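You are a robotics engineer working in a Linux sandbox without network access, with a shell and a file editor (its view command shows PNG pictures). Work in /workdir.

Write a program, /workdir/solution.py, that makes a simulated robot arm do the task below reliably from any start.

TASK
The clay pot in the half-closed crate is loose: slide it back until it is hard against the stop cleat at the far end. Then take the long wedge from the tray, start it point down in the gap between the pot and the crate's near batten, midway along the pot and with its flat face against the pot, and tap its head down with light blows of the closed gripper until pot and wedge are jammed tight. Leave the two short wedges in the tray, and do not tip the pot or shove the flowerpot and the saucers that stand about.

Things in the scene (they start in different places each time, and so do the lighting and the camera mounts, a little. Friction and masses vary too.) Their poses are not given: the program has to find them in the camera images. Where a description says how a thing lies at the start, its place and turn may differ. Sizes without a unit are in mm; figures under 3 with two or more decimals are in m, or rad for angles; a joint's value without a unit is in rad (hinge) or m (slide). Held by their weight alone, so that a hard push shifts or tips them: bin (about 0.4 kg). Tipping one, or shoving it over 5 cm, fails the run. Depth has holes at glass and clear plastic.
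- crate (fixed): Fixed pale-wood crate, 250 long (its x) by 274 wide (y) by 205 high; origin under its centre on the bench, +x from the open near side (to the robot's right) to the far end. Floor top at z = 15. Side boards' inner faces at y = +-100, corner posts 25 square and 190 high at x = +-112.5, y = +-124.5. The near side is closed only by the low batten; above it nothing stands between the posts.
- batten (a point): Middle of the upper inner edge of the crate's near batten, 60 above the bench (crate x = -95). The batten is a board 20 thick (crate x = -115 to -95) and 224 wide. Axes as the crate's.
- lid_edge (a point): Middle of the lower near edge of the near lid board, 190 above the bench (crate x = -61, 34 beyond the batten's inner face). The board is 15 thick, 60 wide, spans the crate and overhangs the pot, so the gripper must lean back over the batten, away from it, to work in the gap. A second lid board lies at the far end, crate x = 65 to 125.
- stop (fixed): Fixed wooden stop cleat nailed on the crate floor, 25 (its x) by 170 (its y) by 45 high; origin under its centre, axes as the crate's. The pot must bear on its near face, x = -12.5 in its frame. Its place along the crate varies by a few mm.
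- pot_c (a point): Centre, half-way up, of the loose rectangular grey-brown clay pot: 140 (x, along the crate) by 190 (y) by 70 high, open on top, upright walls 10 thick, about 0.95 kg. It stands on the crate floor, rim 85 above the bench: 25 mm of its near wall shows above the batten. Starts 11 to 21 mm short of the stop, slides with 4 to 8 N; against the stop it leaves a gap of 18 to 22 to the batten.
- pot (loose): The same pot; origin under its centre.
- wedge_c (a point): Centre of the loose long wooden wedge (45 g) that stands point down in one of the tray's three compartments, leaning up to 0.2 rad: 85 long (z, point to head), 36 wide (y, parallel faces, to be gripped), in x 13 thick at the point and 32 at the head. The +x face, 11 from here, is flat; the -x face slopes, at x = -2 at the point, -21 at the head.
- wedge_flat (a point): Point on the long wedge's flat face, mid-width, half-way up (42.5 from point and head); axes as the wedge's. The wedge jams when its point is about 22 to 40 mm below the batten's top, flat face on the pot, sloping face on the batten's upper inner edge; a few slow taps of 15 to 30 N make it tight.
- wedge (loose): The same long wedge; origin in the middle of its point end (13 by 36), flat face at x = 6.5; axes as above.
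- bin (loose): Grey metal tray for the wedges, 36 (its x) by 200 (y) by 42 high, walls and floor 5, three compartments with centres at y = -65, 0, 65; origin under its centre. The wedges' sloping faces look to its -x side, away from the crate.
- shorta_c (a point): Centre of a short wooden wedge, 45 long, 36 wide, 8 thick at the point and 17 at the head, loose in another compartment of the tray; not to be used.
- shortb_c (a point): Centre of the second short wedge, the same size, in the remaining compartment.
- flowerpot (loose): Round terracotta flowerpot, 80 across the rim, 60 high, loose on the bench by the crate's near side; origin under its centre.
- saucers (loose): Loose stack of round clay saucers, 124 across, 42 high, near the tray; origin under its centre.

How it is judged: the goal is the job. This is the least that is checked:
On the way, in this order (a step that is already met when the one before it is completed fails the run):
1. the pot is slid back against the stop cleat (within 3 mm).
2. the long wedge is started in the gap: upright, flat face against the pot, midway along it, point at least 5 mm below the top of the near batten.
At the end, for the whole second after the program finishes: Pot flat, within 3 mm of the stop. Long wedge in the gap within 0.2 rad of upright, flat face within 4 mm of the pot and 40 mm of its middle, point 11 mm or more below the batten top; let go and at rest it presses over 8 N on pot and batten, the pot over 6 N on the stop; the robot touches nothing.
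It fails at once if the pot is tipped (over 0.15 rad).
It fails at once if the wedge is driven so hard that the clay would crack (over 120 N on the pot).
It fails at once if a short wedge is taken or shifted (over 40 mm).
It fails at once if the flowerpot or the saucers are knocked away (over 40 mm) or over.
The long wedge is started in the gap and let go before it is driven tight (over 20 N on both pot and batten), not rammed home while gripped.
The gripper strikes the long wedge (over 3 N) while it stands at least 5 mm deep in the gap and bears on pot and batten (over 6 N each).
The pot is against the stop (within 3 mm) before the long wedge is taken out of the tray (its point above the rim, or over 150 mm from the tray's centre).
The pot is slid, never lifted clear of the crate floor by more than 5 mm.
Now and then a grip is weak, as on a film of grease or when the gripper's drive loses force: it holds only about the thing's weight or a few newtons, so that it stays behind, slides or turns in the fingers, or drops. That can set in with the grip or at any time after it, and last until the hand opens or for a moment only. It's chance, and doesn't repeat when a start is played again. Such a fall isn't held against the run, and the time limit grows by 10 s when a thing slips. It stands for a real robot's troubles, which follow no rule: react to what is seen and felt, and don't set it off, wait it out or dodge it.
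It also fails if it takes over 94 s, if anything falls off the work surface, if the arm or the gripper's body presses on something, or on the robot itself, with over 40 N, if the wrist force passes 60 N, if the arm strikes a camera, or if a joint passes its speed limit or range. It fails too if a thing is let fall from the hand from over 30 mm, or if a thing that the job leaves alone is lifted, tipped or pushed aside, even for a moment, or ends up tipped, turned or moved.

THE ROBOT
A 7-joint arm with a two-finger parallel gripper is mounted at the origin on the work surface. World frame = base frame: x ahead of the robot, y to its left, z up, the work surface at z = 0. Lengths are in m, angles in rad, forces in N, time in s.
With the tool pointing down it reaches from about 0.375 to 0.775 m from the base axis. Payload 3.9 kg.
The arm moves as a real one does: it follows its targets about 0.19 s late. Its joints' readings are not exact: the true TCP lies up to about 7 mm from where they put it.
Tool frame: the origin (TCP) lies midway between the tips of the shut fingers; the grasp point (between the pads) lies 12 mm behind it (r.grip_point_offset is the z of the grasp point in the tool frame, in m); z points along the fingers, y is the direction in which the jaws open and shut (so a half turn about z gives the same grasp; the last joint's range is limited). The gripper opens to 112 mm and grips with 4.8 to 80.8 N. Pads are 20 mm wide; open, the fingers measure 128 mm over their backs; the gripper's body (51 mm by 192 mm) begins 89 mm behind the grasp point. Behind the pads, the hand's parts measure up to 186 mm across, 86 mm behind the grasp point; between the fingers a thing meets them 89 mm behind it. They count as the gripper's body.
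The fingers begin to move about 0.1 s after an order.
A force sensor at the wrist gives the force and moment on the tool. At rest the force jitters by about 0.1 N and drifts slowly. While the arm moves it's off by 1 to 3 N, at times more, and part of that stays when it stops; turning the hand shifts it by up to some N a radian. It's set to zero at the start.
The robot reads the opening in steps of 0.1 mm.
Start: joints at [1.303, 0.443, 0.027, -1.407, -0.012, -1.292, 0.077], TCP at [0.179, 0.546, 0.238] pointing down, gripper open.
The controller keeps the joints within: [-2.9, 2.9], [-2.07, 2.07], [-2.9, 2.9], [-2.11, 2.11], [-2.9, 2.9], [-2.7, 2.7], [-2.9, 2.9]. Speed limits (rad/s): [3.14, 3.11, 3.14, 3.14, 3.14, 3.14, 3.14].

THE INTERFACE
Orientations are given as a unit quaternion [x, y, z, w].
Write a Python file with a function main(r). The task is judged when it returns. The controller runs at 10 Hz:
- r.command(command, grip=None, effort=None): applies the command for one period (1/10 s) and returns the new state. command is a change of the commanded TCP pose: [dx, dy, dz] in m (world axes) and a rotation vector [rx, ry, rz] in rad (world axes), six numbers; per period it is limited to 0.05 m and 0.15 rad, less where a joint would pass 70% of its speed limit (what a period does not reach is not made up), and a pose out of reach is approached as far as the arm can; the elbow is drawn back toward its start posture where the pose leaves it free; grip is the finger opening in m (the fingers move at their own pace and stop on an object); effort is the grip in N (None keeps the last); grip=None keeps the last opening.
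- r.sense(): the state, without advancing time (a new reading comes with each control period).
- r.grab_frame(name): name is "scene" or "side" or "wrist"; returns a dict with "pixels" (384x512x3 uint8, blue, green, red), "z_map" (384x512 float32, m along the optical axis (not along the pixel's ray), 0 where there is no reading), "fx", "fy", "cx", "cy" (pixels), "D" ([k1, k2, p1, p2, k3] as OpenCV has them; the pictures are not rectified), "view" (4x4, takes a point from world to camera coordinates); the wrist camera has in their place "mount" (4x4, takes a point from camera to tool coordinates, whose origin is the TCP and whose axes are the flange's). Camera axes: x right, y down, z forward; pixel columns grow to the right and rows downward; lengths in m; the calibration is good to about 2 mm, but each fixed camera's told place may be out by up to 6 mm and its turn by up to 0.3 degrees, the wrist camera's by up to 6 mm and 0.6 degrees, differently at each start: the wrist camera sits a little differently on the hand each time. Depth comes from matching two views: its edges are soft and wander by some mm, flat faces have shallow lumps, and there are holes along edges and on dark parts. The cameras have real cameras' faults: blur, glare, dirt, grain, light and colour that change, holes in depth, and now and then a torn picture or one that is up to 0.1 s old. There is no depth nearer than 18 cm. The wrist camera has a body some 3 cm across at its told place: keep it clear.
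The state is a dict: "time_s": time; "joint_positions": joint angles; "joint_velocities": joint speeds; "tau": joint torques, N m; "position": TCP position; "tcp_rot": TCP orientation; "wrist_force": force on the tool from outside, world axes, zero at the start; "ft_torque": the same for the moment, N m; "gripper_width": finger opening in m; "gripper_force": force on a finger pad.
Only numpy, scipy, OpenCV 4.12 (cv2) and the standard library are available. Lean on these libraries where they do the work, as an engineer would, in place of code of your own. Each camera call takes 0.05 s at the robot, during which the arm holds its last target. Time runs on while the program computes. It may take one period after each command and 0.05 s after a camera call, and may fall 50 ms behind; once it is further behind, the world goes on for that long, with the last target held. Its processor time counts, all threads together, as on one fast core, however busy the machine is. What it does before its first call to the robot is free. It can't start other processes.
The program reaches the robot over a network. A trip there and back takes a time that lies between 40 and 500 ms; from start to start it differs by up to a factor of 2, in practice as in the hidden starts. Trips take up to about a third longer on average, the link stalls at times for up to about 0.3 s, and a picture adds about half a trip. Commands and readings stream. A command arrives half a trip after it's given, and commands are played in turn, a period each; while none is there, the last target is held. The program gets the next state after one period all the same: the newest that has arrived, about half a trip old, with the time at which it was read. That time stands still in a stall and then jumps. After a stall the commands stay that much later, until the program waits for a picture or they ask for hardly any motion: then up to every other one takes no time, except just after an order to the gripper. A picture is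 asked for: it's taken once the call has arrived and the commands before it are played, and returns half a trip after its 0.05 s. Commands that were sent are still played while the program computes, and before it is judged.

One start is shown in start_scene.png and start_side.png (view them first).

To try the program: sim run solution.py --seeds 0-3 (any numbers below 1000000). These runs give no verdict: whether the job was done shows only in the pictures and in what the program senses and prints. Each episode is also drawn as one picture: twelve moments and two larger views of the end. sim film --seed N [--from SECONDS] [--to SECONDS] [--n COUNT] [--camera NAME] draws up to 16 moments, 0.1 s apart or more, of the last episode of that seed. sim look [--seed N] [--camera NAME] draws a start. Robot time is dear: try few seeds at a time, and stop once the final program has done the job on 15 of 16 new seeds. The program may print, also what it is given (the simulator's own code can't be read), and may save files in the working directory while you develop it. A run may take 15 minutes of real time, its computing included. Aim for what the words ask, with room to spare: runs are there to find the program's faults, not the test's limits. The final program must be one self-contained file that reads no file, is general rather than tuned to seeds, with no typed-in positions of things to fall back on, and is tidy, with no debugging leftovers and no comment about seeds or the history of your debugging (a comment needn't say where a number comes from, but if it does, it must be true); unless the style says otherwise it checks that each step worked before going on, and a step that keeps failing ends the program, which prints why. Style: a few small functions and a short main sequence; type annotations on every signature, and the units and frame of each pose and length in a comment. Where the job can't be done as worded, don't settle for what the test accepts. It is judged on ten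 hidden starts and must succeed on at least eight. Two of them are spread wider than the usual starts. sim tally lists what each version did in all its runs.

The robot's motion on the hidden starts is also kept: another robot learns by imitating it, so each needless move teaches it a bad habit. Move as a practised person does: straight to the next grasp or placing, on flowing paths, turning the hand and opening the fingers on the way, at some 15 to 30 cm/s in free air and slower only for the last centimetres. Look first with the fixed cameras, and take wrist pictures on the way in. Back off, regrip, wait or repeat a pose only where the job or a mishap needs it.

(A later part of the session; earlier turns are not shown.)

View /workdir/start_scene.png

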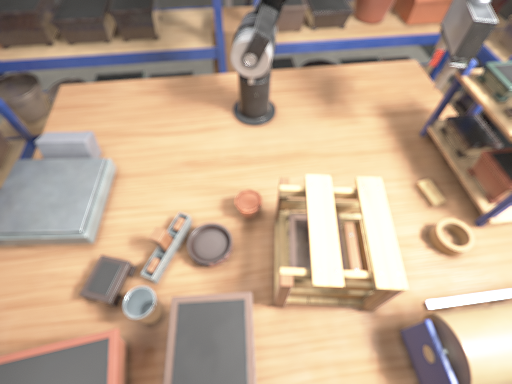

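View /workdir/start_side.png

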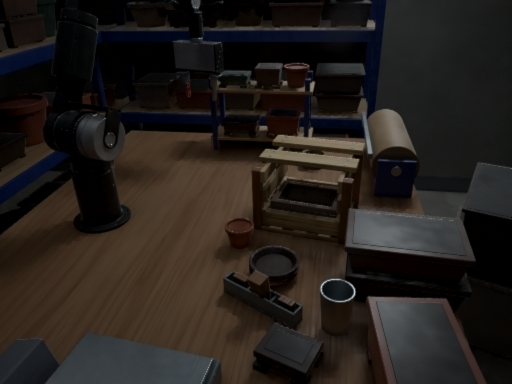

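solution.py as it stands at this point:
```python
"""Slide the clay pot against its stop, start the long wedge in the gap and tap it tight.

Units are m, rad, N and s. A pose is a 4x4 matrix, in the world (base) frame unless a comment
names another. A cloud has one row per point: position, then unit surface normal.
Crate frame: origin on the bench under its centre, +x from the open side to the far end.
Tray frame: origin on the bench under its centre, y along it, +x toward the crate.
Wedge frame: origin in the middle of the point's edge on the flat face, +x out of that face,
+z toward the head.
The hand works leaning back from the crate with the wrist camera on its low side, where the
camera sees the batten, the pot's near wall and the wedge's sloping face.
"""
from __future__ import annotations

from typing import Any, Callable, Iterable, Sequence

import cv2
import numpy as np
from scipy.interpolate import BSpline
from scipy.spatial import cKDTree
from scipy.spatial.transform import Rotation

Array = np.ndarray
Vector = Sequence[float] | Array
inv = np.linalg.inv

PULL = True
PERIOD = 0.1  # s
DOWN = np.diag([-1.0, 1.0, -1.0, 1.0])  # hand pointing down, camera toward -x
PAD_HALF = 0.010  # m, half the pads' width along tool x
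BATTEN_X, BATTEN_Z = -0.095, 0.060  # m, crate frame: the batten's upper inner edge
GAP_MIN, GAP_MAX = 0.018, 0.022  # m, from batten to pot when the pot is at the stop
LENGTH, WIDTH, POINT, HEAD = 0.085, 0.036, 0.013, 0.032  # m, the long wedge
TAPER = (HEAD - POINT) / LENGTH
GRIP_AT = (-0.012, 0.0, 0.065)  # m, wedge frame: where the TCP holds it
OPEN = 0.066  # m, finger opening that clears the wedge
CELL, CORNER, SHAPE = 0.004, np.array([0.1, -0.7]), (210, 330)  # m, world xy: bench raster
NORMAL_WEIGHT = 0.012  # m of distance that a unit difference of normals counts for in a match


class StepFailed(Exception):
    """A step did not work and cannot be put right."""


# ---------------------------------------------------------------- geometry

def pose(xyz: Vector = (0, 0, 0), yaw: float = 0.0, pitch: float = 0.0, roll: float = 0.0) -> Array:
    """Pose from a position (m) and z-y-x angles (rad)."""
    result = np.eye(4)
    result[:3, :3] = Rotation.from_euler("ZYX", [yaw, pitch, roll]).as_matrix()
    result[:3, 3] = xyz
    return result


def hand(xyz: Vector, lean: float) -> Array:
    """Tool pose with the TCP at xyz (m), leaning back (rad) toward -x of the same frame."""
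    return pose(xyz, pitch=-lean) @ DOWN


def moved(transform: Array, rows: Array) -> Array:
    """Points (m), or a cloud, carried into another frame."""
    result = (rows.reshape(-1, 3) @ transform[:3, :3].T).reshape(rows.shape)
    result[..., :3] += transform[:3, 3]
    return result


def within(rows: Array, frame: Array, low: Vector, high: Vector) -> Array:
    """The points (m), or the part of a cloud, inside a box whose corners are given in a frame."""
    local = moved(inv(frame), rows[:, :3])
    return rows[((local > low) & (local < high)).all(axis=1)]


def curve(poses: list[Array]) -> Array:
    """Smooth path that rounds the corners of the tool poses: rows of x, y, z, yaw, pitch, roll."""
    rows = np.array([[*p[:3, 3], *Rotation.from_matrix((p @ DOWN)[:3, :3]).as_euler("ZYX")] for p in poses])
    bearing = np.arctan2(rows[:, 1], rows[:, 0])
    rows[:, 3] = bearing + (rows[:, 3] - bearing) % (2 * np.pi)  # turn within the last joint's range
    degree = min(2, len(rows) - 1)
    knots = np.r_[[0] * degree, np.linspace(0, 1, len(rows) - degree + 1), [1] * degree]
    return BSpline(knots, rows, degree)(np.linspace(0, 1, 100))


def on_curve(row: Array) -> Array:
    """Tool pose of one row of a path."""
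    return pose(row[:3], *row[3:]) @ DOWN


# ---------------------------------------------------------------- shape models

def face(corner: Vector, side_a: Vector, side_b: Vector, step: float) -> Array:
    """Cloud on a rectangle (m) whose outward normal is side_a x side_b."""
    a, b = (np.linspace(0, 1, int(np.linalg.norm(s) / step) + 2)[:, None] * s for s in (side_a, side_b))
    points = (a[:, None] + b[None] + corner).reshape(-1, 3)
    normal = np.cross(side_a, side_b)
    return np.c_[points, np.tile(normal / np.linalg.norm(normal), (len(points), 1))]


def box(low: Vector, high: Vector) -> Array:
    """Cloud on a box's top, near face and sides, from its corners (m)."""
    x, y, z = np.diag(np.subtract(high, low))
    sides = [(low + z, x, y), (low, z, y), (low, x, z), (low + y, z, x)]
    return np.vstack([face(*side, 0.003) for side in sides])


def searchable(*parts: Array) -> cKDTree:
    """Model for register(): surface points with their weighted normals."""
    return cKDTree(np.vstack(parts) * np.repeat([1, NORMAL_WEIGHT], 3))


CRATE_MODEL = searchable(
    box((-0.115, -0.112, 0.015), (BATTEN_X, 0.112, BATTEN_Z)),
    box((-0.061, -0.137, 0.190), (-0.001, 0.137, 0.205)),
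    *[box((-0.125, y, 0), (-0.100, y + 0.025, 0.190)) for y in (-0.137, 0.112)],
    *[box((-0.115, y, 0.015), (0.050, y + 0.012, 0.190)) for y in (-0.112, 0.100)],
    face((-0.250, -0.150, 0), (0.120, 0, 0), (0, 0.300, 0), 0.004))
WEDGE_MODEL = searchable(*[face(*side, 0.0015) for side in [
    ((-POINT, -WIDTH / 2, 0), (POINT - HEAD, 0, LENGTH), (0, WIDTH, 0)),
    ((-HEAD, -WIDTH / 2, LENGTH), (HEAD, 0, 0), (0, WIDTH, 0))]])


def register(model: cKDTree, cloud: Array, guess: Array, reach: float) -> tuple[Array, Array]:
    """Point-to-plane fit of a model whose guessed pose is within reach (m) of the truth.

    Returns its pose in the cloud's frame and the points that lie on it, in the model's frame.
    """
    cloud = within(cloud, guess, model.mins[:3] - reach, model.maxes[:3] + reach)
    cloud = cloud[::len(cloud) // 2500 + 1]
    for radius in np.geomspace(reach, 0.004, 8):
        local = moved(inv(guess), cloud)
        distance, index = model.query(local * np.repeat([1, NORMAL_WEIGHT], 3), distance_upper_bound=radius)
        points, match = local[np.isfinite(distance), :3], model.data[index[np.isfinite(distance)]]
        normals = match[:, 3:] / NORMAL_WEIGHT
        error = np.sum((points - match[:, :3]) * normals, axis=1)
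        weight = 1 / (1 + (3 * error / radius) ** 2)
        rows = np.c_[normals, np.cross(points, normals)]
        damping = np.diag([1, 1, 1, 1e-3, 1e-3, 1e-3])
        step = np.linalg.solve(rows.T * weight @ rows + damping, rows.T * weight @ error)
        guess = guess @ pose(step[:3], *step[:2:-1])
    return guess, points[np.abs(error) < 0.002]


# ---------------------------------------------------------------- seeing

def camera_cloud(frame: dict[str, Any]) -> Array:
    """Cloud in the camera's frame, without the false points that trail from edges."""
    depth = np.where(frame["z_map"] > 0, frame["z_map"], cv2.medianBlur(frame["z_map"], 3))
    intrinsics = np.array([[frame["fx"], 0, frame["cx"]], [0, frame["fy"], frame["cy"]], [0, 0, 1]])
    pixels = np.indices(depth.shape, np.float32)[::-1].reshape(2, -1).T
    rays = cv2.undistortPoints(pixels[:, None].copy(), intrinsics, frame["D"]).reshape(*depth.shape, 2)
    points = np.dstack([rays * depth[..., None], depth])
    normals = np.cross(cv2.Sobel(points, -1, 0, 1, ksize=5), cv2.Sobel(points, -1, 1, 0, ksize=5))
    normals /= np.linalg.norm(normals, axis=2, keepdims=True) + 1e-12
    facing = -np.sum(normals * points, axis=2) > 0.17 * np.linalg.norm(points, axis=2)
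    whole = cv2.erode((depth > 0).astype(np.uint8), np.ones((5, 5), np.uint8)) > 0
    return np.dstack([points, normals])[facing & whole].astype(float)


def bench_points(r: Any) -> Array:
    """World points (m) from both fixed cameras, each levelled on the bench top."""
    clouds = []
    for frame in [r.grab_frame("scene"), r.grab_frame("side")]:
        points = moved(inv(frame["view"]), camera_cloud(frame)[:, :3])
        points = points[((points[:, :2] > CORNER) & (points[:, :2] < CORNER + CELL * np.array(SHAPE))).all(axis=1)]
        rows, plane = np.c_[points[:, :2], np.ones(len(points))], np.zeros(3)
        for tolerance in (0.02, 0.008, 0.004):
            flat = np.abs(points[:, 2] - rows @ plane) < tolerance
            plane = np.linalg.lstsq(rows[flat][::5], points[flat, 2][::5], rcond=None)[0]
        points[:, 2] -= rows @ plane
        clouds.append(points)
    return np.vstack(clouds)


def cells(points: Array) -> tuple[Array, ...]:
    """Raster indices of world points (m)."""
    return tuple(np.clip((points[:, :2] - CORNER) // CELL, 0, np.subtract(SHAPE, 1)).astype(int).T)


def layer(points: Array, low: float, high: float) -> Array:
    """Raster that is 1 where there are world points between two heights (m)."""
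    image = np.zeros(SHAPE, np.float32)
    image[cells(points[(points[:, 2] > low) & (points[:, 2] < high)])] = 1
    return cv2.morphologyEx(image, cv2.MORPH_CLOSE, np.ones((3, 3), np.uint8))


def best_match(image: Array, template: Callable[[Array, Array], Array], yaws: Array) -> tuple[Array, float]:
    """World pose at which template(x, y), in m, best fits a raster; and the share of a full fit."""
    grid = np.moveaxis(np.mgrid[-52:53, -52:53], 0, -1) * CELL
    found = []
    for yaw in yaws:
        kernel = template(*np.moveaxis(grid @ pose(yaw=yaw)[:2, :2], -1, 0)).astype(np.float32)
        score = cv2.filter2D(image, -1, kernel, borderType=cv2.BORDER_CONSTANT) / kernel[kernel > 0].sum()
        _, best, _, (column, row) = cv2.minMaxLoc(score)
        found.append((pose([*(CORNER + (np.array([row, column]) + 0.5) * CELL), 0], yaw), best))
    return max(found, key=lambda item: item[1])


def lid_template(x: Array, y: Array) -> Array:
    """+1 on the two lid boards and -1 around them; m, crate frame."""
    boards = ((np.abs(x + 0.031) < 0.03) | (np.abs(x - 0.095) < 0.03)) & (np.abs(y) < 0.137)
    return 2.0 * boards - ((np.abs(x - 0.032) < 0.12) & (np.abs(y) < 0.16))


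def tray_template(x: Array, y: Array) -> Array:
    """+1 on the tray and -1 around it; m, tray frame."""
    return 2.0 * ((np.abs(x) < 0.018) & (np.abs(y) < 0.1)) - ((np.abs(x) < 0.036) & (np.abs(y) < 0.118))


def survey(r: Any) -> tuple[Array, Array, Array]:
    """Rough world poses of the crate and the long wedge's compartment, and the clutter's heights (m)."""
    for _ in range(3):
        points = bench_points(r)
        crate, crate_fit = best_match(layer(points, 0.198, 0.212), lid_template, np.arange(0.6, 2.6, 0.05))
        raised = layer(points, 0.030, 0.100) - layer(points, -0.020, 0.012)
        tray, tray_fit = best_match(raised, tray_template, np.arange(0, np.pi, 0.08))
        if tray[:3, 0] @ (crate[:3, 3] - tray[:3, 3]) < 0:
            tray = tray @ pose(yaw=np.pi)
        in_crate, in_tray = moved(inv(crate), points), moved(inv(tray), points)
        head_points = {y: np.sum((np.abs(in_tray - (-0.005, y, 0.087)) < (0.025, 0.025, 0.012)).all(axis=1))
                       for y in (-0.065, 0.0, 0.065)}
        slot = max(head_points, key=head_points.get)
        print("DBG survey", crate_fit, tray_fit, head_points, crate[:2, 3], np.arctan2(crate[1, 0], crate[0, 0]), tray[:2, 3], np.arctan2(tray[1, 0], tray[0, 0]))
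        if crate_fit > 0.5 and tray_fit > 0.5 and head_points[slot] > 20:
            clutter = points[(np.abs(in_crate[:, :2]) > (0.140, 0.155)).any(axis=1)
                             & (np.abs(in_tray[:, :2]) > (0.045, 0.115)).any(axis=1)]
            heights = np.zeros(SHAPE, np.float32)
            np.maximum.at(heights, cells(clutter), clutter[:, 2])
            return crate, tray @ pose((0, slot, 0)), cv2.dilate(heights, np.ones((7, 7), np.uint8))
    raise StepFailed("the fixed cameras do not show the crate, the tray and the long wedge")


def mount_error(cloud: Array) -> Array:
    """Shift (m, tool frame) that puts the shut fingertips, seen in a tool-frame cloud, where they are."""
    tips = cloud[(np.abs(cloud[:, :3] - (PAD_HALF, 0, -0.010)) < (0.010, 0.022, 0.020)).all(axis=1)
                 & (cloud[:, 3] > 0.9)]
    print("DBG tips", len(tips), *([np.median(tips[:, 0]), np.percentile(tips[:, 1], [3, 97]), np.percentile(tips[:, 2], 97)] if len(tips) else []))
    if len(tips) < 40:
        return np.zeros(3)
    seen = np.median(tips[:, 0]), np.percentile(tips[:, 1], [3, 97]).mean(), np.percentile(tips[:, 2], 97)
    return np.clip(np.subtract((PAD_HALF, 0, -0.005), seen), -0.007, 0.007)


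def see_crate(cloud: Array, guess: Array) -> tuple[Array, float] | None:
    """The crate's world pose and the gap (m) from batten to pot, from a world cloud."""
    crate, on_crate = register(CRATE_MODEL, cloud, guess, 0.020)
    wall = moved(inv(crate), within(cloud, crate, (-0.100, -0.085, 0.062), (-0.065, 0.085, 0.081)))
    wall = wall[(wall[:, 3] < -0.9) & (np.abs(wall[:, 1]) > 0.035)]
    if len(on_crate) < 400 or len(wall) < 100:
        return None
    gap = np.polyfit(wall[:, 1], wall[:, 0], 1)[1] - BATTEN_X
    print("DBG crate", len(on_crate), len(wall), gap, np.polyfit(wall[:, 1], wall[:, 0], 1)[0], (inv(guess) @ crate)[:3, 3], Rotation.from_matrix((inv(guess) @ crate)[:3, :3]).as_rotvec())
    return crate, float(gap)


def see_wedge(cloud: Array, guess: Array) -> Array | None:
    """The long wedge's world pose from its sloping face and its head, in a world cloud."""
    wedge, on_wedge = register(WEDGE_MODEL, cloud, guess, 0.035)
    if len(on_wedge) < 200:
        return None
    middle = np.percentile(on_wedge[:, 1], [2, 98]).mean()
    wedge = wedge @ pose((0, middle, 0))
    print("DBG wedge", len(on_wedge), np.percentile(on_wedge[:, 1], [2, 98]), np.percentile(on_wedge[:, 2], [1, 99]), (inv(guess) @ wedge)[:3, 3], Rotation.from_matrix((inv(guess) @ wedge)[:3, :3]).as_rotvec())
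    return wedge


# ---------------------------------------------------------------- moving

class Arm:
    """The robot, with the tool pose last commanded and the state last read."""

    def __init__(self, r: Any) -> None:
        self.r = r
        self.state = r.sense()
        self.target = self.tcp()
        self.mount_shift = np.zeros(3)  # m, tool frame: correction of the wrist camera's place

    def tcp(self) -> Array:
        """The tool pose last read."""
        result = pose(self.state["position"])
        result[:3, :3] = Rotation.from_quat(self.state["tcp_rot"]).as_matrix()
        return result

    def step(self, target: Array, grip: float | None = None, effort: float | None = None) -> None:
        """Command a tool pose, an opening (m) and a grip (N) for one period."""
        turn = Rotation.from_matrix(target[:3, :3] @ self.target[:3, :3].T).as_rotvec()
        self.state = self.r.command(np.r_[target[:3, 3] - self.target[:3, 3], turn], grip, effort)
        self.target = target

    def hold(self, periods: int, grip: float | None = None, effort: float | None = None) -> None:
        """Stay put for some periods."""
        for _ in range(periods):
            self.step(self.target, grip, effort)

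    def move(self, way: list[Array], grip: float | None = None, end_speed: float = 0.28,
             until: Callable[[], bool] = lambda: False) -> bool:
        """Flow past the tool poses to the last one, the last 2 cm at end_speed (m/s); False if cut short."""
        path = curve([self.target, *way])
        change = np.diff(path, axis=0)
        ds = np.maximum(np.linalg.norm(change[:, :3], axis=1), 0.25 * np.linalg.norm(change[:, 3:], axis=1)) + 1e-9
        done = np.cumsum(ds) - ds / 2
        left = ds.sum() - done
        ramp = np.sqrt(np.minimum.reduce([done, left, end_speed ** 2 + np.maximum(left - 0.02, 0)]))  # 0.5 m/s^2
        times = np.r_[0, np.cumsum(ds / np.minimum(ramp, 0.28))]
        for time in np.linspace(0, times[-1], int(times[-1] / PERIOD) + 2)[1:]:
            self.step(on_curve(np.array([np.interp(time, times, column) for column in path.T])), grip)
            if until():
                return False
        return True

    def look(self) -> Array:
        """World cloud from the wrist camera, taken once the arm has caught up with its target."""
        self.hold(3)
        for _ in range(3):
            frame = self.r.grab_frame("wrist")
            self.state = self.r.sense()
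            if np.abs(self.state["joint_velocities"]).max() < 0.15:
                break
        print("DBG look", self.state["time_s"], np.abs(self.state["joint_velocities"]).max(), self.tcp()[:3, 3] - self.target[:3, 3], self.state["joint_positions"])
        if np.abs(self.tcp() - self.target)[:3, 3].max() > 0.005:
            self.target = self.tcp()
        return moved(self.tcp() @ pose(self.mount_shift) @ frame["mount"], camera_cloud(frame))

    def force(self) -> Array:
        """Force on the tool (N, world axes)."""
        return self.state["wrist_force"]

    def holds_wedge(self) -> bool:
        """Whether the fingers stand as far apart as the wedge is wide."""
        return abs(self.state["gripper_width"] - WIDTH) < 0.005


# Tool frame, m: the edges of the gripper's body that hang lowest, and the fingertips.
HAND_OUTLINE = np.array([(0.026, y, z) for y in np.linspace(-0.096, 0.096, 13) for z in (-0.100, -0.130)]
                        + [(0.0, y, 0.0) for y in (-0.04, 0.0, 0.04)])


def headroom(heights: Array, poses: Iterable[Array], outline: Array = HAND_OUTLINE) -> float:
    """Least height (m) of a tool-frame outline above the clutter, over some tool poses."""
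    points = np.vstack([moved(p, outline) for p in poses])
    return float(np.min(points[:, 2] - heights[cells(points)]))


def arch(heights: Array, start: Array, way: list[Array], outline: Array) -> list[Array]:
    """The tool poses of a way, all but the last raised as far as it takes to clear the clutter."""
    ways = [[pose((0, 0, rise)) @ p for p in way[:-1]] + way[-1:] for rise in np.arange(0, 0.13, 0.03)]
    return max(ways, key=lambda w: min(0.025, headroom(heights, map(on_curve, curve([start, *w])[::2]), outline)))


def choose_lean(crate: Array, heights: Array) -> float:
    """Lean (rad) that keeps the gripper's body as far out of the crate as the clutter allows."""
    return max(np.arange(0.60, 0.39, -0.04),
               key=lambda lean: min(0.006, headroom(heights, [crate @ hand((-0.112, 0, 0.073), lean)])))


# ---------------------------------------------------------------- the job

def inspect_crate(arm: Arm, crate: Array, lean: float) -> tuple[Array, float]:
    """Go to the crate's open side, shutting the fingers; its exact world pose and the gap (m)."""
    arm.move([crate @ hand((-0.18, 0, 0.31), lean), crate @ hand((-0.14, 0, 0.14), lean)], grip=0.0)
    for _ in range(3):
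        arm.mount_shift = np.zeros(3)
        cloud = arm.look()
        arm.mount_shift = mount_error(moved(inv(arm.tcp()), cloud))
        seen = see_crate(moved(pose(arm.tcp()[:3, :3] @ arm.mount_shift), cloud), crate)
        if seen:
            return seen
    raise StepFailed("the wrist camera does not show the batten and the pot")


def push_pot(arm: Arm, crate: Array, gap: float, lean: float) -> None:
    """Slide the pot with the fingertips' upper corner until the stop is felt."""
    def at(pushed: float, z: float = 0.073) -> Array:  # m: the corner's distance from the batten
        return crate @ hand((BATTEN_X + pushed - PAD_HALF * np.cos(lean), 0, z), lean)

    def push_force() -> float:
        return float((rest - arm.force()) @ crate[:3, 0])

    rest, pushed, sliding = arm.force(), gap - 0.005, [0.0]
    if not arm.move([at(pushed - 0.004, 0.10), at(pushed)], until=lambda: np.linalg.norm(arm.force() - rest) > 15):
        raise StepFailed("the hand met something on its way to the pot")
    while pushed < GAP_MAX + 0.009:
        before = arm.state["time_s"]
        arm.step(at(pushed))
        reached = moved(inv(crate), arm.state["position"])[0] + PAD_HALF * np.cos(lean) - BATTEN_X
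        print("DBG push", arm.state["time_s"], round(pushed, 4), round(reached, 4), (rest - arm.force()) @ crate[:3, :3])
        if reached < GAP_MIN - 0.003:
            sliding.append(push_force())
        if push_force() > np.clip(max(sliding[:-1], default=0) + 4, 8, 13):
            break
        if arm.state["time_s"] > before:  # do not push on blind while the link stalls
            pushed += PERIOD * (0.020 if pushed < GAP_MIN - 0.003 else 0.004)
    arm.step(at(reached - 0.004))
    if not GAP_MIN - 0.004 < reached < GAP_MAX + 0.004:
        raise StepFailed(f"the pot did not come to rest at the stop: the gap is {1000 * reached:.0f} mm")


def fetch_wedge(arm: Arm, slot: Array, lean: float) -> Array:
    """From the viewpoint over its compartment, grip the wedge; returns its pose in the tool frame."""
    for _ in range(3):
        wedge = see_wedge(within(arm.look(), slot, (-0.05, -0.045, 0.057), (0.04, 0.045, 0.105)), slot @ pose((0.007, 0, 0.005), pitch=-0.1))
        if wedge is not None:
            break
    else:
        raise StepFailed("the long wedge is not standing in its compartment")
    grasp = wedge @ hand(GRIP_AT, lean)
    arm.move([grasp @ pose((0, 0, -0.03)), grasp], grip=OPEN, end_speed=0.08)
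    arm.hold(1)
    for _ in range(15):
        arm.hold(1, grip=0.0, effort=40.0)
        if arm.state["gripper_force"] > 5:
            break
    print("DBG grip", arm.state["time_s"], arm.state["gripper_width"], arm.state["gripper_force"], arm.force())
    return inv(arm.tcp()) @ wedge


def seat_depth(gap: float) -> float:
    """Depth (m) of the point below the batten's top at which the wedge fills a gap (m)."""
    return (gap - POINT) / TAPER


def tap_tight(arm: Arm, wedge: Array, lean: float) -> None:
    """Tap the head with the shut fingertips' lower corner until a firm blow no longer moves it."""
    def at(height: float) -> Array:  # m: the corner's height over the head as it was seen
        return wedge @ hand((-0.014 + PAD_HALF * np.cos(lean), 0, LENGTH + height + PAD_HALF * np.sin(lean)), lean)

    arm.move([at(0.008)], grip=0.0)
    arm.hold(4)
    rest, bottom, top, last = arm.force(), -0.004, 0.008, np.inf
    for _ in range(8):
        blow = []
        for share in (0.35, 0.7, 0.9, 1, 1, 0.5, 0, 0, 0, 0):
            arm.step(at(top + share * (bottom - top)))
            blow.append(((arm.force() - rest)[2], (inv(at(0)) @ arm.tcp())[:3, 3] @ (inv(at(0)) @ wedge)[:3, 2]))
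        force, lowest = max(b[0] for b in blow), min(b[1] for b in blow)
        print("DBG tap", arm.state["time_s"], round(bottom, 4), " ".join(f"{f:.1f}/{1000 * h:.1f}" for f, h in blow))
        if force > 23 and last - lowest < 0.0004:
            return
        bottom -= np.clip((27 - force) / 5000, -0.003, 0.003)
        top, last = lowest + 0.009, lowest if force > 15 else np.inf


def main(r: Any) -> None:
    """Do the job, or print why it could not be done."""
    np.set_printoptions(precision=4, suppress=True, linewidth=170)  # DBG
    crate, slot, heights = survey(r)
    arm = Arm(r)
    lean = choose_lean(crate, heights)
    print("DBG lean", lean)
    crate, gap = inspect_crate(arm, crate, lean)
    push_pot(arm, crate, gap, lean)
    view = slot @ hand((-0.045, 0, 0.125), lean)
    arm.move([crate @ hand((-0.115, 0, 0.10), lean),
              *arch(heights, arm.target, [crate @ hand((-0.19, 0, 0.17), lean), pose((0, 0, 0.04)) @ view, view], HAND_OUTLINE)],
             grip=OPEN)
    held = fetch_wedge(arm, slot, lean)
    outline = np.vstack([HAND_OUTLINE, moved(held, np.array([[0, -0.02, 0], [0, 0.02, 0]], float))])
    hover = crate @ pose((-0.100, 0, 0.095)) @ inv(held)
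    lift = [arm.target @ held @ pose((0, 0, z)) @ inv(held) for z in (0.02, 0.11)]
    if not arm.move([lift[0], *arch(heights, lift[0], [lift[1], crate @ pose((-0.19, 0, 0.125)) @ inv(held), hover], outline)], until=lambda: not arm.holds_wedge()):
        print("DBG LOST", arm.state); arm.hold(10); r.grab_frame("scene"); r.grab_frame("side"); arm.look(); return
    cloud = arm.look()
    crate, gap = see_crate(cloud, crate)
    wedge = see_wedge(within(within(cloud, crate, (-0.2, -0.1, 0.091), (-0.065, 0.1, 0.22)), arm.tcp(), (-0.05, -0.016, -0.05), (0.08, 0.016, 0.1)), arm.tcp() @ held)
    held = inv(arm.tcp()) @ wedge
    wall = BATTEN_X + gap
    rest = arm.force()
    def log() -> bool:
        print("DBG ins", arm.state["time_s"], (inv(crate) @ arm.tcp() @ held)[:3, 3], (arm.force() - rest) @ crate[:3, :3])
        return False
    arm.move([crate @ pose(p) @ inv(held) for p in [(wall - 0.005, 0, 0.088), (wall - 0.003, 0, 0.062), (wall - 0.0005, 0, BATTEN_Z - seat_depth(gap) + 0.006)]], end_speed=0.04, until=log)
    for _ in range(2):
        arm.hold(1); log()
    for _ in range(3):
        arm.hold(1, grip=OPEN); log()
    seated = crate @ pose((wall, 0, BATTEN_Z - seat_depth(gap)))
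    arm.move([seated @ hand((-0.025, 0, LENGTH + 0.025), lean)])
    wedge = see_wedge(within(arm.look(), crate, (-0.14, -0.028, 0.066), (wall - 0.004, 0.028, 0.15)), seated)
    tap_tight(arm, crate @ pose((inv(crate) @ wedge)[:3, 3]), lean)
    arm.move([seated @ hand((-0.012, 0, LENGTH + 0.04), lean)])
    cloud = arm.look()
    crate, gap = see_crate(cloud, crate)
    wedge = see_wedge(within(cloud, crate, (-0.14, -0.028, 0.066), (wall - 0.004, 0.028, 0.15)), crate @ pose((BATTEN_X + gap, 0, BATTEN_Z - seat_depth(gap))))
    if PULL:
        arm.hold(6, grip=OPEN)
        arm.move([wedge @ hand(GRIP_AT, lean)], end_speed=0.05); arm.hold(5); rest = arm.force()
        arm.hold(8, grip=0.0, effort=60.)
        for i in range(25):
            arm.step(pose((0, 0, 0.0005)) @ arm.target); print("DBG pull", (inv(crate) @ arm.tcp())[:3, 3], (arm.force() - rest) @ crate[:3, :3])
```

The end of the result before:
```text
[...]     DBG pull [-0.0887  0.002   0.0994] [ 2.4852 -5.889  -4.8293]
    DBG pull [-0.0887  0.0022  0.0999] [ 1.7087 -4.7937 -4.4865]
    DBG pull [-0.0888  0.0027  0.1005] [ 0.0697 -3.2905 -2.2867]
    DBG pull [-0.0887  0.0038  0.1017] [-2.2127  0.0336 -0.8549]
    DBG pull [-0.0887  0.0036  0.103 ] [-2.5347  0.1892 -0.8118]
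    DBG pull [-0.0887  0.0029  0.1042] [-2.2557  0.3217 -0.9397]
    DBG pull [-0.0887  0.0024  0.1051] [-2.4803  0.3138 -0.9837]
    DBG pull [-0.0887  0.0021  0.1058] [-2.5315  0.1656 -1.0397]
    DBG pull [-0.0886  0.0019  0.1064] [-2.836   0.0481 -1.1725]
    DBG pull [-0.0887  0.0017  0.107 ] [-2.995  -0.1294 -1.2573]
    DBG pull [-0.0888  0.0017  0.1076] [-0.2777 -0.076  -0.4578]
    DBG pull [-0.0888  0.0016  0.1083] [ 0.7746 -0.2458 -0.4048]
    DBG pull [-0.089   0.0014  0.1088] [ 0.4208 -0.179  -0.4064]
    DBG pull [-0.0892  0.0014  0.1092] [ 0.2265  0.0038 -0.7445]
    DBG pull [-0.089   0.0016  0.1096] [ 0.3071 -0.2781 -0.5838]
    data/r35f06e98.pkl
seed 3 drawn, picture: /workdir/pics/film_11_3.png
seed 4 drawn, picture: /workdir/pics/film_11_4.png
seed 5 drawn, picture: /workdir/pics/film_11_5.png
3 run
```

```bash
cd /workdir; python3 - <<'E'
s=open('solution.py').read()
s=s.replace("PULL = True\n","")
s=s[:s.index("def fetch_wedge")]+'''def see_in_tray(arm: Arm, slot: Array) -> Array | None:
    """The long wedge's world pose if it stands in its compartment."""
    above_rim = within(arm.look(), slot, (-0.050, -0.045, 0.057), (0.040, 0.045, 0.115))
    return see_wedge(above_rim, slot @ pose((0.007, 0, 0.005), pitch=-0.1))


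def grip_wedge(arm: Arm, wedge: Array, grasp: Array) -> Array:
    """Close the fingers on the wedge at a tool pose; returns the wedge's pose in the tool frame."""
    arm.move([grasp @ pose((0, 0, -0.03)), grasp], grip=OPEN, end_speed=0.08)
    arm.hold(1)
    for _ in range(12):
        arm.hold(1, grip=0.0, effort=20.0)
        if arm.state["gripper_force"] > 4:
            break
    print("DBG grip", arm.state["time_s"], arm.state["gripper_width"], arm.state["gripper_force"], arm.force())
    return inv(arm.tcp()) @ wedge


def carry_to_crate(arm: Arm, crate: Array, heights: Array, held: Array) -> bool:
    """Draw the wedge (held: its pose in the tool frame) out of the tray and bring it over the batten."""
    outline = np.vstack([HAND_OUTLINE, moved(held, np.array([[0, -0.02, 0], [0, 0.02, 0]]))])
    drawn = [arm.target @ held @ pose((0, 0, z)) @ inv(held) for z in (0.02, 0.11)]
    arriving = [crate @ pose(point) @ inv(held) for point in [(-0.19, 0, 0.125), (-0.10, 0, 0.095)]]
    way = [drawn[0], *arch(heights, drawn[0], [drawn[1], *arriving], outline)]
    return arm.move(way, until=lambda: not arm.holds_wedge())


def seated(crate: Array, gap: float) -> Array:
    """World pose in which the wedge just fills the gap (m)."""
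    return crate @ pose((BATTEN_X + gap, 0, BATTEN_Z - (gap - POINT) / TAPER))


def see_in_gap(arm: Arm, crate: Array, gap: float) -> Array | None:
    """The wedge's world pose if it stands upright in the gap, against the pot and midway along it."""
    cloud = arm.look()
    crate, gap = see_crate(cloud, crate) or (crate, gap)
    wedge = see_wedge(within(cloud, crate, (-0.14, -0.028, 0.066), (BATTEN_X + gap - 0.004, 0.028, 0.16)),
                      seated(crate, gap))
    if wedge is None:
        return None
    x, _, z = (inv(crate) @ wedge)[:3, 3]
    upright = wedge[:3, 2] @ crate[:3, 2] > np.cos(0.15)
    return wedge if upright and abs(x - BATTEN_X - gap) < 0.005 and z < BATTEN_Z - 0.010 else None


def start_in_gap(arm: Arm, crate: Array, gap: float, held: Array, lean: float) -> Array | None:
    """Lower the wedge along the pot's wall and let go just short of its seat; its world pose then."""
    cloud = arm.look()
    crate, gap = see_crate(cloud, crate) or (crate, gap)
    between_fingers = within(cloud, arm.tcp(), (-0.05, -0.016, -0.05), (0.08, 0.016, 0.10))
    wedge = see_wedge(within(between_fingers, crate, (-0.2, -0.1, 0.091), (-0.065, 0.1, 0.22)), arm.tcp() @ held)
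    if wedge is None or not arm.holds_wedge():
        return None
    held, wall, rest = inv(arm.tcp()) @ wedge, BATTEN_X + gap, arm.force()
    way = [crate @ pose((wall - 0.006, 0, 0.088)), crate @ pose((wall - 0.0015, 0, 0.068)),
           seated(crate, gap) @ pose((-0.001, 0, 0.006))]
    arm.move([p @ inv(held) for p in way], end_speed=0.04, until=lambda: (arm.force() - rest)[2] > 6)
    arm.hold(2)
    print("DBG ins", arm.state["time_s"], (inv(crate) @ arm.tcp() @ held)[:3, 3], (arm.force() - rest) @ crate[:3, :3], arm.state["gripper_width"])
    arm.hold(3, grip=OPEN)
    arm.move([seated(crate, gap) @ hand((-0.020, 0, LENGTH + 0.025), lean)])
    return see_in_gap(arm, crate, gap)


def tap_tight(arm: Arm, head: Array, lean: float) -> None:
    """Tap with the shut fingertips' lower corner until a firm blow no longer moves the head (a world pose)."""
    def at(height: float) -> Array:  # m: the corner's height over the head as it was seen
        return head @ hand((PAD_HALF * np.cos(lean), 0, height + PAD_HALF * np.sin(lean)), lean)

    top, bottom, firm_at = 0.010, -0.004, np.inf
    arm.move([at(top)], grip=0.0)
    arm.hold(3)
    rest = arm.force()
    for _ in range(12):
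        forces, heights = [], []
        for period, share in enumerate([0.35, 0.7, 0.9, 1, 1, 0.5] + [0] * 12):
            arm.step(at(top + share * (bottom - top)))
            if period >= 4:  # earlier readings, being late, still show the blow before
                forces.append((arm.force() - rest)[2])
                heights.append((arm.tcp() - at(0))[:3, 3] @ head[:3, 2])
            if period >= 7 and heights[-1] > min(heights) + 0.0005 and heights[-1] < top and np.argmin(heights) > 0:
                break
        force, lowest = max(forces), min(heights)
        print("DBG tap", arm.state["time_s"], round(bottom, 4), " ".join(f"{f:.1f}/{1000 * h:.1f}" for f, h in zip(forces, heights)))
        if force > 21 and firm_at - lowest < 0.0004:
            return
        bottom -= np.clip((25 - force) / 5000, -0.003, 0.003)
        top, firm_at = lowest + 0.011, lowest if force > 15 else np.inf
    raise StepFailed("the wedge does not come tight")


def main(r: Any) -> None:
    """Do the job, or print why it could not be done."""
    np.set_printoptions(precision=4, suppress=True, linewidth=170)  # DBG
    crate, slot, heights = survey(r)
    arm = Arm(r)
    lean = choose_lean(crate, heights)
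    print("DBG lean", lean)
    crate, gap = inspect_crate(arm, crate, lean)
    push_pot(arm, crate, gap, lean)
    view = slot @ hand((-0.045, 0, 0.125), lean)
    arm.move([crate @ hand((-0.115, 0, 0.10), lean),
              *arch(heights, arm.target, [crate @ hand((-0.19, 0, 0.17), lean), pose((0, 0, 0.04)) @ view, view], HAND_OUTLINE)],
             grip=OPEN)
    wedge = see_in_tray(arm, slot)
    held = grip_wedge(arm, wedge, wedge @ hand(GRIP_AT, lean))
    if not carry_to_crate(arm, crate, heights, held) or (wedge := start_in_gap(arm, crate, gap, held, lean)) is None:
        print("DBG LOST", arm.state); arm.hold(10); r.grab_frame("scene"); r.grab_frame("side"); arm.look(); return
    head = pose(moved(wedge, np.array([-0.014, 0, LENGTH]))) @ pose(yaw=np.arctan2(crate[1, 0], crate[0, 0]))
    tap_tight(arm, head, lean)
    arm.move([head @ hand((0, 0, 0.04), lean)])
    print("DBG final", see_in_gap(arm, crate, gap) is not None)
'''
open('solution.py','w').write(s)
E
cat solution.py rec.py > dev.py; sim run dev.py --seeds 6-13 > o.txt; grep -v -e 'DBG push' -e 'DBG look' -e 'DBG crate' o.txt
```

```text
seed 6: ran (27.83 s, 0.75 s of it while the program computed)
  peaks (forces smoothed over 0.04 s; joint_speed as a share of its limit): {'wrist_N': 26.84, 'joint_speed': 0.23}
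  printed:
    DBG survey 0.8615984320640564 1.7427937984466553 {-0.065: np.int64(0), 0.0: np.int64(261), 0.065: np.int64(0)} [0.582 0.122] 1.4500000000000006 [ 0.606 -0.286] 1.28
    DBG lean 0.6
    DBG tips 59 0.010333578632600829 [-0.0053  0.0072] -0.010536797550375178
    DBG wedge 2071 [-0.0206  0.0081] [0.0525 0.086 ] [ 0.0074 -0.0063  0.0026] [ 0.0077 -0.0126 -0.0268]
    DBG grip 14.1583 0.036084000000000005 19.99989787080267 [-1.4232 -3.2673 -0.017 ]
    DBG wedge 1429 [-0.0145  0.016 ] [0.0051 0.0856] [0.001  0.0007 0.0001] [ 0.0154 -0.0057  0.0294]
    DBG ins 18.3583 [-0.0749 -0.0003  0.0407] [-0.2781  0.7213  0.0258] 0.036084000000000005
    DBG wedge 1456 [-0.0149  0.0155] [0.0481 0.086 ] [ 0.0001  0.0003 -0.0029] [-0.0072  0.0026  0.0008]
    DBG tap 21.9917 -0.004 0.1/6.3 -0.3/2.3 8.9/-0.8 13.8/-1.4 14.5/-1.4 9.0/-1.2 -1.0/0.8
    DBG tap 23.0917 -0.0061 -0.3/8.7 -0.0/6.4 -1.2/0.8 19.2/-1.7 18.9/-1.8 9.2/-1.4 -0.8/1.3
    DBG tap 24.0833 -0.0073 1.0/8.5 0.3/5.2 -0.3/0.1 25.5/-2.2 24.2/-2.2 10.0/-1.7
    DBG tap 25.0917 -0.0072 -0.1/7.3 -0.2/5.3 -0.4/-0.0 26.6/-2.3 26.5/-2.3 7.5/-1.6
    DBG wedge 1053 [-0.014   0.0167] [0.0492 0.0862] [ 0.0008  0.0013 -0.004 ] [ 0.0031 -0.0084  0.0214]
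    DBG final True
    data/r66084ac7.pkl
seed 7: ran (27.57 s, 0.88 s of it while the program computed)
  peaks (forces smoothed over 0.04 s; joint_speed as a share of its limit): {'wrist_N': 27.7, 'joint_speed': 0.2}
  printed:
    DBG survey 0.8806624412536621 1.9135254621505737 {-0.065: np.int64(247), 0.0: np.int64(0), 0.065: np.int64(0)} [0.614 0.206] 1.4000000000000008 [ 0.51  -0.202] 0.7999999999999999
    DBG lean 0.6
    DBG tips 78 0.010408355255321453 [-0.0083  0.0048] -0.007058181834009561
    DBG wedge 1807 [-0.0208  0.006 ] [0.0528 0.0861] [ 0.0124 -0.0074  0.0022] [-0.0029 -0.0233 -0.0017]
    DBG grip 13.7 0.03596 20.000495236599818 [-2.9588 -1.3509  1.1658]
    DBG wedge 2014 [-0.0181  0.0124] [0.0049 0.0856] [ 0.0001 -0.0029 -0.0001] [-0.0427  0.0021  0.0115]
    DBG ins 18.0083 [-0.0773 -0.0006  0.0477] [-0.127  -0.6249  0.8791] 0.03596
    DBG wedge 1676 [-0.0144  0.0165] [0.0354 0.086 ] [-0.0006  0.001  -0.0022] [0.0156 0.0109 0.0088]
    DBG tap 21.5333 -0.004 0.3/7.4 0.4/4.0 1.0/-0.0 10.6/-1.3 11.2/-1.4 5.1/-1.4 -0.6/0.4
    DBG tap 22.6333 -0.0068 0.5/8.9 -0.1/6.7 0.3/0.7 18.5/-2.0 17.0/-2.0 3.3/-1.6 -0.1/1.0
    DBG tap 23.7333 -0.0081 0.5/8.6 0.5/4.9 -1.5/-0.7 23.6/-2.6 22.7/-2.6 6.9/-2.3 -0.3/0.3
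    DBG tap 24.8333 -0.0083 0.5/8.0 1.0/4.9 0.4/-1.5 26.8/-2.8 25.6/-2.8 5.9/-2.4 -0.4/-0.2
    DBG wedge 1466 [-0.0155  0.0155] [0.0373 0.0861] [ 0.0006 -0.     -0.0034] [-0.0025 -0.0066 -0.0046]
    DBG final True
    data/ra367153f.pkl
seed 8: stopped at 7.39 s: the program stopped with an error, or used up its computing time (7.39 s, 0.57 s of it while the program computed)
  peaks (forces smoothed over 0.04 s; joint_speed as a share of its limit): {'wrist_N': 18.63, 'joint_speed': 0.21}
  printed:
    Traceback (most recent call last):
      File "/workdir/dev.py", line 518, in main
        try: _main(R)
             ~~~~~^^^
      File "/workdir/dev.py", line 493, in main
        push_pot(arm, crate, gap, lean)
        ~~~~~~~~^^^^^^^^^^^^^^^^^^^^^^^
      File "/workdir/dev.py", line 391, in push_pot
        raise StepFailed(f"the pot did not come to rest at the stop: the gap is {1000 * reached:.0f} mm")
    program.StepFailed: the pot did not come to rest at the stop: the gap is 3 mm
    DBG survey 0.8640350699424744 1.7827050685882568 {-0.065: np.int64(0), 0.0: np.int64(266), 0.065: np.int64(0)} [0.582 0.138] 1.3000000000000007 [ 0.554 -0.246] 1.28
    DBG lean 0.6
    DBG tips 63 0.008698961501998087 [-0.0085  0.0039] -0.0072897474378375805
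    data/r579944c2.pkl
seed 9: ran (24.69 s, 0.78 s of it while the program computed)
  peaks (forces smoothed over 0.04 s; joint_speed as a share of its limit): {'wrist_N': 24.48, 'joint_speed': 0.27}
  printed:
    DBG survey 0.8679337501525879 1.7184035778045654 {-0.065: np.int64(0), 0.0: np.int64(0), 0.065: np.int64(218)} [0.49 0.05] 1.5500000000000007 [ 0.574 -0.238] 1.04
    DBG lean 0.6
    DBG tips 54 0.01090019965827232 [-0.0016  0.0087] -0.007569808926819749
    DBG wedge 1424 [-0.0209  0.0006] [0.0547 0.0862] [ 0.0111 -0.0102  0.0003] [ 0.003  -0.0086 -0.0331]
    DBG grip 12.6167 0.036208000000000004 19.99986956245266 [-2.8239  0.9298  1.739 ]
    DBG wedge 1778 [-0.0186  0.0101] [0.0055 0.0857] [ 0.0001 -0.0043  0.001 ] [-0.0475 -0.0019 -0.0185]
    DBG ins 16.2333 [-0.0795  0.      0.0523] [ 0.3949 -0.2505 -0.1003] 0.036208000000000004
    DBG wedge 1713 [-0.0152  0.0157] [0.0322 0.0861] [ 0.0005  0.0002 -0.0023] [ 0.0067 -0.0006 -0.0082]
    DBG tap 19.75 -0.004 0.7/7.0 -0.4/2.7 5.6/-0.6 12.7/-1.5 12.8/-1.6 4.9/-1.4 0.4/0.9
    DBG tap 20.85 -0.0064 0.3/8.7 0.1/5.6 0.0/0.7 20.2/-2.1 19.0/-2.1 5.5/-1.9 0.1/1.2
    DBG tap 21.9583 -0.0074 0.4/8.4 0.5/5.2 -0.7/-0.6 25.2/-2.5 24.0/-2.5 6.7/-2.2 0.3/1.0
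    DBG wedge 1584 [-0.0152  0.0158] [0.0334 0.0861] [ 0.0001  0.0003 -0.0038] [ 0.0003  0.0048 -0.0057]
    DBG final True
    data/r3b18c6dd.pkl
seed 10: ran (26.7 s, 0.74 s of it while the program computed)
  peaks (forces smoothed over 0.04 s; joint_speed as a share of its limit): {'wrist_N': 28.36, 'joint_speed': 0.28}
  printed:
    DBG survey 0.8440545797348022 1.7671840190887451 {-0.065: np.int64(0), 0.0: np.int64(177), 0.065: np.int64(0)} [0.486 0.218] 1.4500000000000006 [ 0.518 -0.386] 1.36
    DBG lean 0.6
    DBG tips 155 0.006925319712676015 [-0.011   0.0022] -0.002425015119949333
    DBG wedge 1336 [-0.0209  0.0047] [0.0583 0.0862] [ 0.004  -0.0081  0.0009] [-0.0232 -0.0094 -0.0251]
    DBG grip 13.3583 0.03596 19.999738759361207 [ 2.7213 -0.431   2.3631]
    DBG wedge 2082 [-0.0146  0.0157] [0.0047 0.0856] [0.0017 0.0006 0.0013] [ 0.0118 -0.0129 -0.0005]
    DBG ins 18.2 [-0.0774 -0.0002  0.0485] [-0.7791 -0.5559 -0.36  ] 0.03596
    DBG wedge 1654 [-0.0142  0.017 ] [0.035  0.0859] [-0.0004  0.0014 -0.001 ] [-0.005   0.0116  0.0077]
    DBG tap 21.725 -0.004 0.1/7.7 -0.1/4.6 3.6/0.5 13.3/-0.8 14.4/-0.9 7.1/-0.9 -1.5/1.4
    DBG tap 22.8333 -0.0061 -0.0/9.2 0.7/6.4 -0.8/1.3 22.7/-1.5 20.9/-1.7 7.8/-1.5 -0.5/1.7
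    DBG tap 23.925 -0.0066 0.6/9.3 0.1/5.5 -0.3/0.2 28.6/-1.9 26.0/-2.0 9.7/-1.8 -0.5/0.9
    DBG wedge 1457 [-0.014   0.0167] [0.0365 0.0861] [ 0.      0.0013 -0.0018] [-0.0119  0.0002  0.0036]
    DBG final True
    data/r59664dce.pkl
seed 11: ran (26.81 s, 0.8 s of it while the program computed)
  peaks (forces smoothed over 0.04 s; joint_speed as a share of its limit): {'wrist_N': 29.26, 'joint_speed': 0.24}
  printed:
    DBG survey 0.8273521065711975 1.7361419200897217 {-0.065: np.int64(0), 0.0: np.int64(167), 0.065: np.int64(0)} [0.522 0.054] 1.2500000000000004 [ 0.47 -0.17] 1.28
    DBG lean 0.6
    DBG tips 158 0.00527190348506118 [-0.0051  0.0085] -0.0023720840708038138
    DBG wedge 1632 [-0.0211  0.0041] [0.0554 0.0861] [ 0.0115 -0.0085 -0.0005] [-0.0021 -0.017   0.0091]
    DBG grip 13.575 0.036084000000000005 19.999503940343857 [-0.2889  0.1137  0.5358]
    DBG wedge 2140 [-0.0174  0.0134] [0.0044 0.0856] [ 0.001  -0.002  -0.0002] [-0.0177  0.0024 -0.0023]
    DBG ins 17.1417 [-0.0773 -0.0002  0.0492] [-1.2344 -0.0488  0.0238] 0.03596
    DBG wedge 1712 [-0.0147  0.0164] [0.0322 0.0861] [-0.0003  0.0008  0.0007] [ 0.0161  0.0044 -0.0157]
    DBG tap 20.6917 -0.004 -0.5/7.9 0.2/3.7 6.6/0.0 17.4/-1.1 18.0/-1.2 14.7/-1.2 -0.7/0.2
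    DBG tap 21.8 -0.0054 0.1/9.1 0.6/7.1 -0.5/2.6 18.2/-1.2 19.3/-1.5 11.5/-1.4 -0.6/0.9
    DBG tap 22.9 -0.0065 -0.6/9.0 0.0/6.5 -0.6/1.2 26.3/-1.7 26.0/-1.9 15.4/-1.8 -1.0/0.6
    DBG tap 24.0 -0.0063 -0.4/8.8 0.2/6.7 -0.4/1.2 25.6/-1.8 26.8/-2.0 20.5/-1.9 -0.7/0.3
    DBG wedge 1268 [-0.0147  0.0163] [0.0349 0.086 ] [ 0.0003  0.0008 -0.0004] [ 0.0141 -0.0064 -0.0038]
    DBG final True
    data/rb84a6c06.pkl
seed 12: ran (26.57 s, 0.78 s of it while the program computed)
  peaks (forces smoothed over 0.04 s; joint_speed as a share of its limit): {'wrist_N': 27.29, 'joint_speed': 0.19}
  printed:
    DBG survey 0.8836982846260071 1.7795100212097168 {-0.065: np.int64(0), 0.0: np.int64(235), 0.065: np.int64(0)} [0.622 0.21 ] 1.3500000000000008 [ 0.382 -0.242] 1.5199999999999998
    DBG lean 0.6
    DBG tips 52 0.012367657372890792 [-0.0069  0.0048] -0.010321960916621685
    DBG wedge 2078 [-0.0209  0.0085] [0.0554 0.0861] [ 0.0057 -0.0062  0.0005] [-0.0175 -0.0216 -0.0178]
    DBG grip 13.7083 0.036208000000000004 19.999154582619667 [0.7203 0.229  1.0321]
    DBG wedge 1703 [-0.0152  0.0148] [0.0058 0.0855] [ 0.0011 -0.0002  0.0004] [ 0.0195  0.004  -0.0037]
    DBG ins 18.2083 [-0.0773 -0.0003  0.0468] [-0.0652  0.1772 -0.0119] 0.036208000000000004
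    DBG wedge 1514 [-0.0153  0.0151] [0.0369 0.086 ] [ 0.0008 -0.0001 -0.0019] [ 0.0005 -0.0054 -0.0096]
    DBG tap 21.725 -0.004 0.8/7.2 0.7/3.7 8.7/0.1 15.9/-0.7 15.8/-0.7 12.1/-0.6 0.4/1.2
    DBG tap 22.725 -0.0058 0.4/9.0 0.7/7.2 0.1/1.4 21.2/-1.1 22.1/-1.2 6.1/-0.6
    DBG tap 23.8167 -0.0064 0.6/8.3 1.4/6.4 0.1/1.0 25.5/-1.5 25.4/-1.5 11.3/-1.0 -0.0/1.2
    DBG wedge 1317 [-0.0148  0.0158] [0.0386 0.0862] [-0.0003  0.0005 -0.0037] [-0.0029  0.01    0.008 ]
    DBG final True
    data/rc97b6aab.pkl
seed 13: ran (28.31 s, 0.76 s of it while the program computed)
  peaks (forces smoothed over 0.04 s; joint_speed as a share of its limit): {'wrist_N': 27.09, 'joint_speed': 0.23}
  printed:
    DBG survey 0.8816366195678711 1.8224718570709229 {-0.065: np.int64(0), 0.0: np.int64(0), 0.065: np.int64(176)} [0.642 0.094] 1.4000000000000008 [ 0.55  -0.318] 1.12
    DBG lean 0.6
    DBG tips 69 0.01055157192088553 [-0.0033  0.0095] -0.007404402148388541
    DBG wedge 1652 [-0.0205  0.0036] [0.0535 0.0861] [ 0.0092 -0.0085  0.0015] [-0.0216 -0.0065 -0.0199]
    DBG grip 13.9667 0.036208000000000004 20.00502477014379 [ 2.9152 -2.3402  0.1867]
    DBG wedge 2017 [-0.0172  0.0131] [0.0043 0.0856] [ 0.0007 -0.0021  0.0017] [-0.0198  0.0143  0.0041]
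    DBG ins 18.0417 [-0.0784 -0.0001  0.054 ] [-0.2403  0.3234  0.3324] 0.03596
    DBG wedge 1705 [-0.0157  0.015 ] [0.032  0.0859] [ 0.0002 -0.0004 -0.0025] [-0.0124  0.0041 -0.0002]
    DBG tap 21.8083 -0.004 -0.6/8.5 -0.1/4.3 -1.0/0.3 6.9/-1.5 8.3/-1.8 8.9/-1.8 8.9/-1.8 8.9/-1.8 -0.4/5.5
    DBG tap 23.0083 -0.007 -0.4/10.1 -0.4/10.1 -0.1/10.0 0.3/8.9 -1.1/3.6 2.9/-1.6 7.5/-1.9 -0.8/-1.3
    DBG tap 24.2083 -0.01 -0.3/8.6 -0.6/8.6 -0.1/5.7 -1.1/-0.8 25.3/-3.1 23.7/-3.2 12.8/-3.1 -1.4/-1.0
    DBG tap 25.4083 -0.0099 -0.8/8.9 -1.1/8.7 0.1/5.4 -0.6/-0.6 27.8/-3.5 26.3/-3.5 16.5/-3.4 -0.8/-1.9
    DBG wedge 1521 [-0.0152  0.0153] [0.0338 0.086 ] [ 0.0005  0.     -0.0036] [-0.0085 -0.0014 -0.0008]
    DBG final True
    data/r7d7ada09.pkl
seed 6 drawn, picture: /workdir/pics/film_19_6.png
seed 7 drawn, picture: /workdir/pics/film_19_7.png
seed 8 drawn, picture: /workdir/pics/film_19_8.png
seed 9 drawn, picture: /workdir/pics/film_19_9.png
seed 10 drawn, picture: /workdir/pics/film_19_10.png
seed 11 drawn, picture: /workdir/pics/film_19_11.png
seed 12 drawn, picture: /workdir/pics/film_19_12.png
seed 13 drawn, picture: /workdir/pics/film_19_13.png
8 run
```

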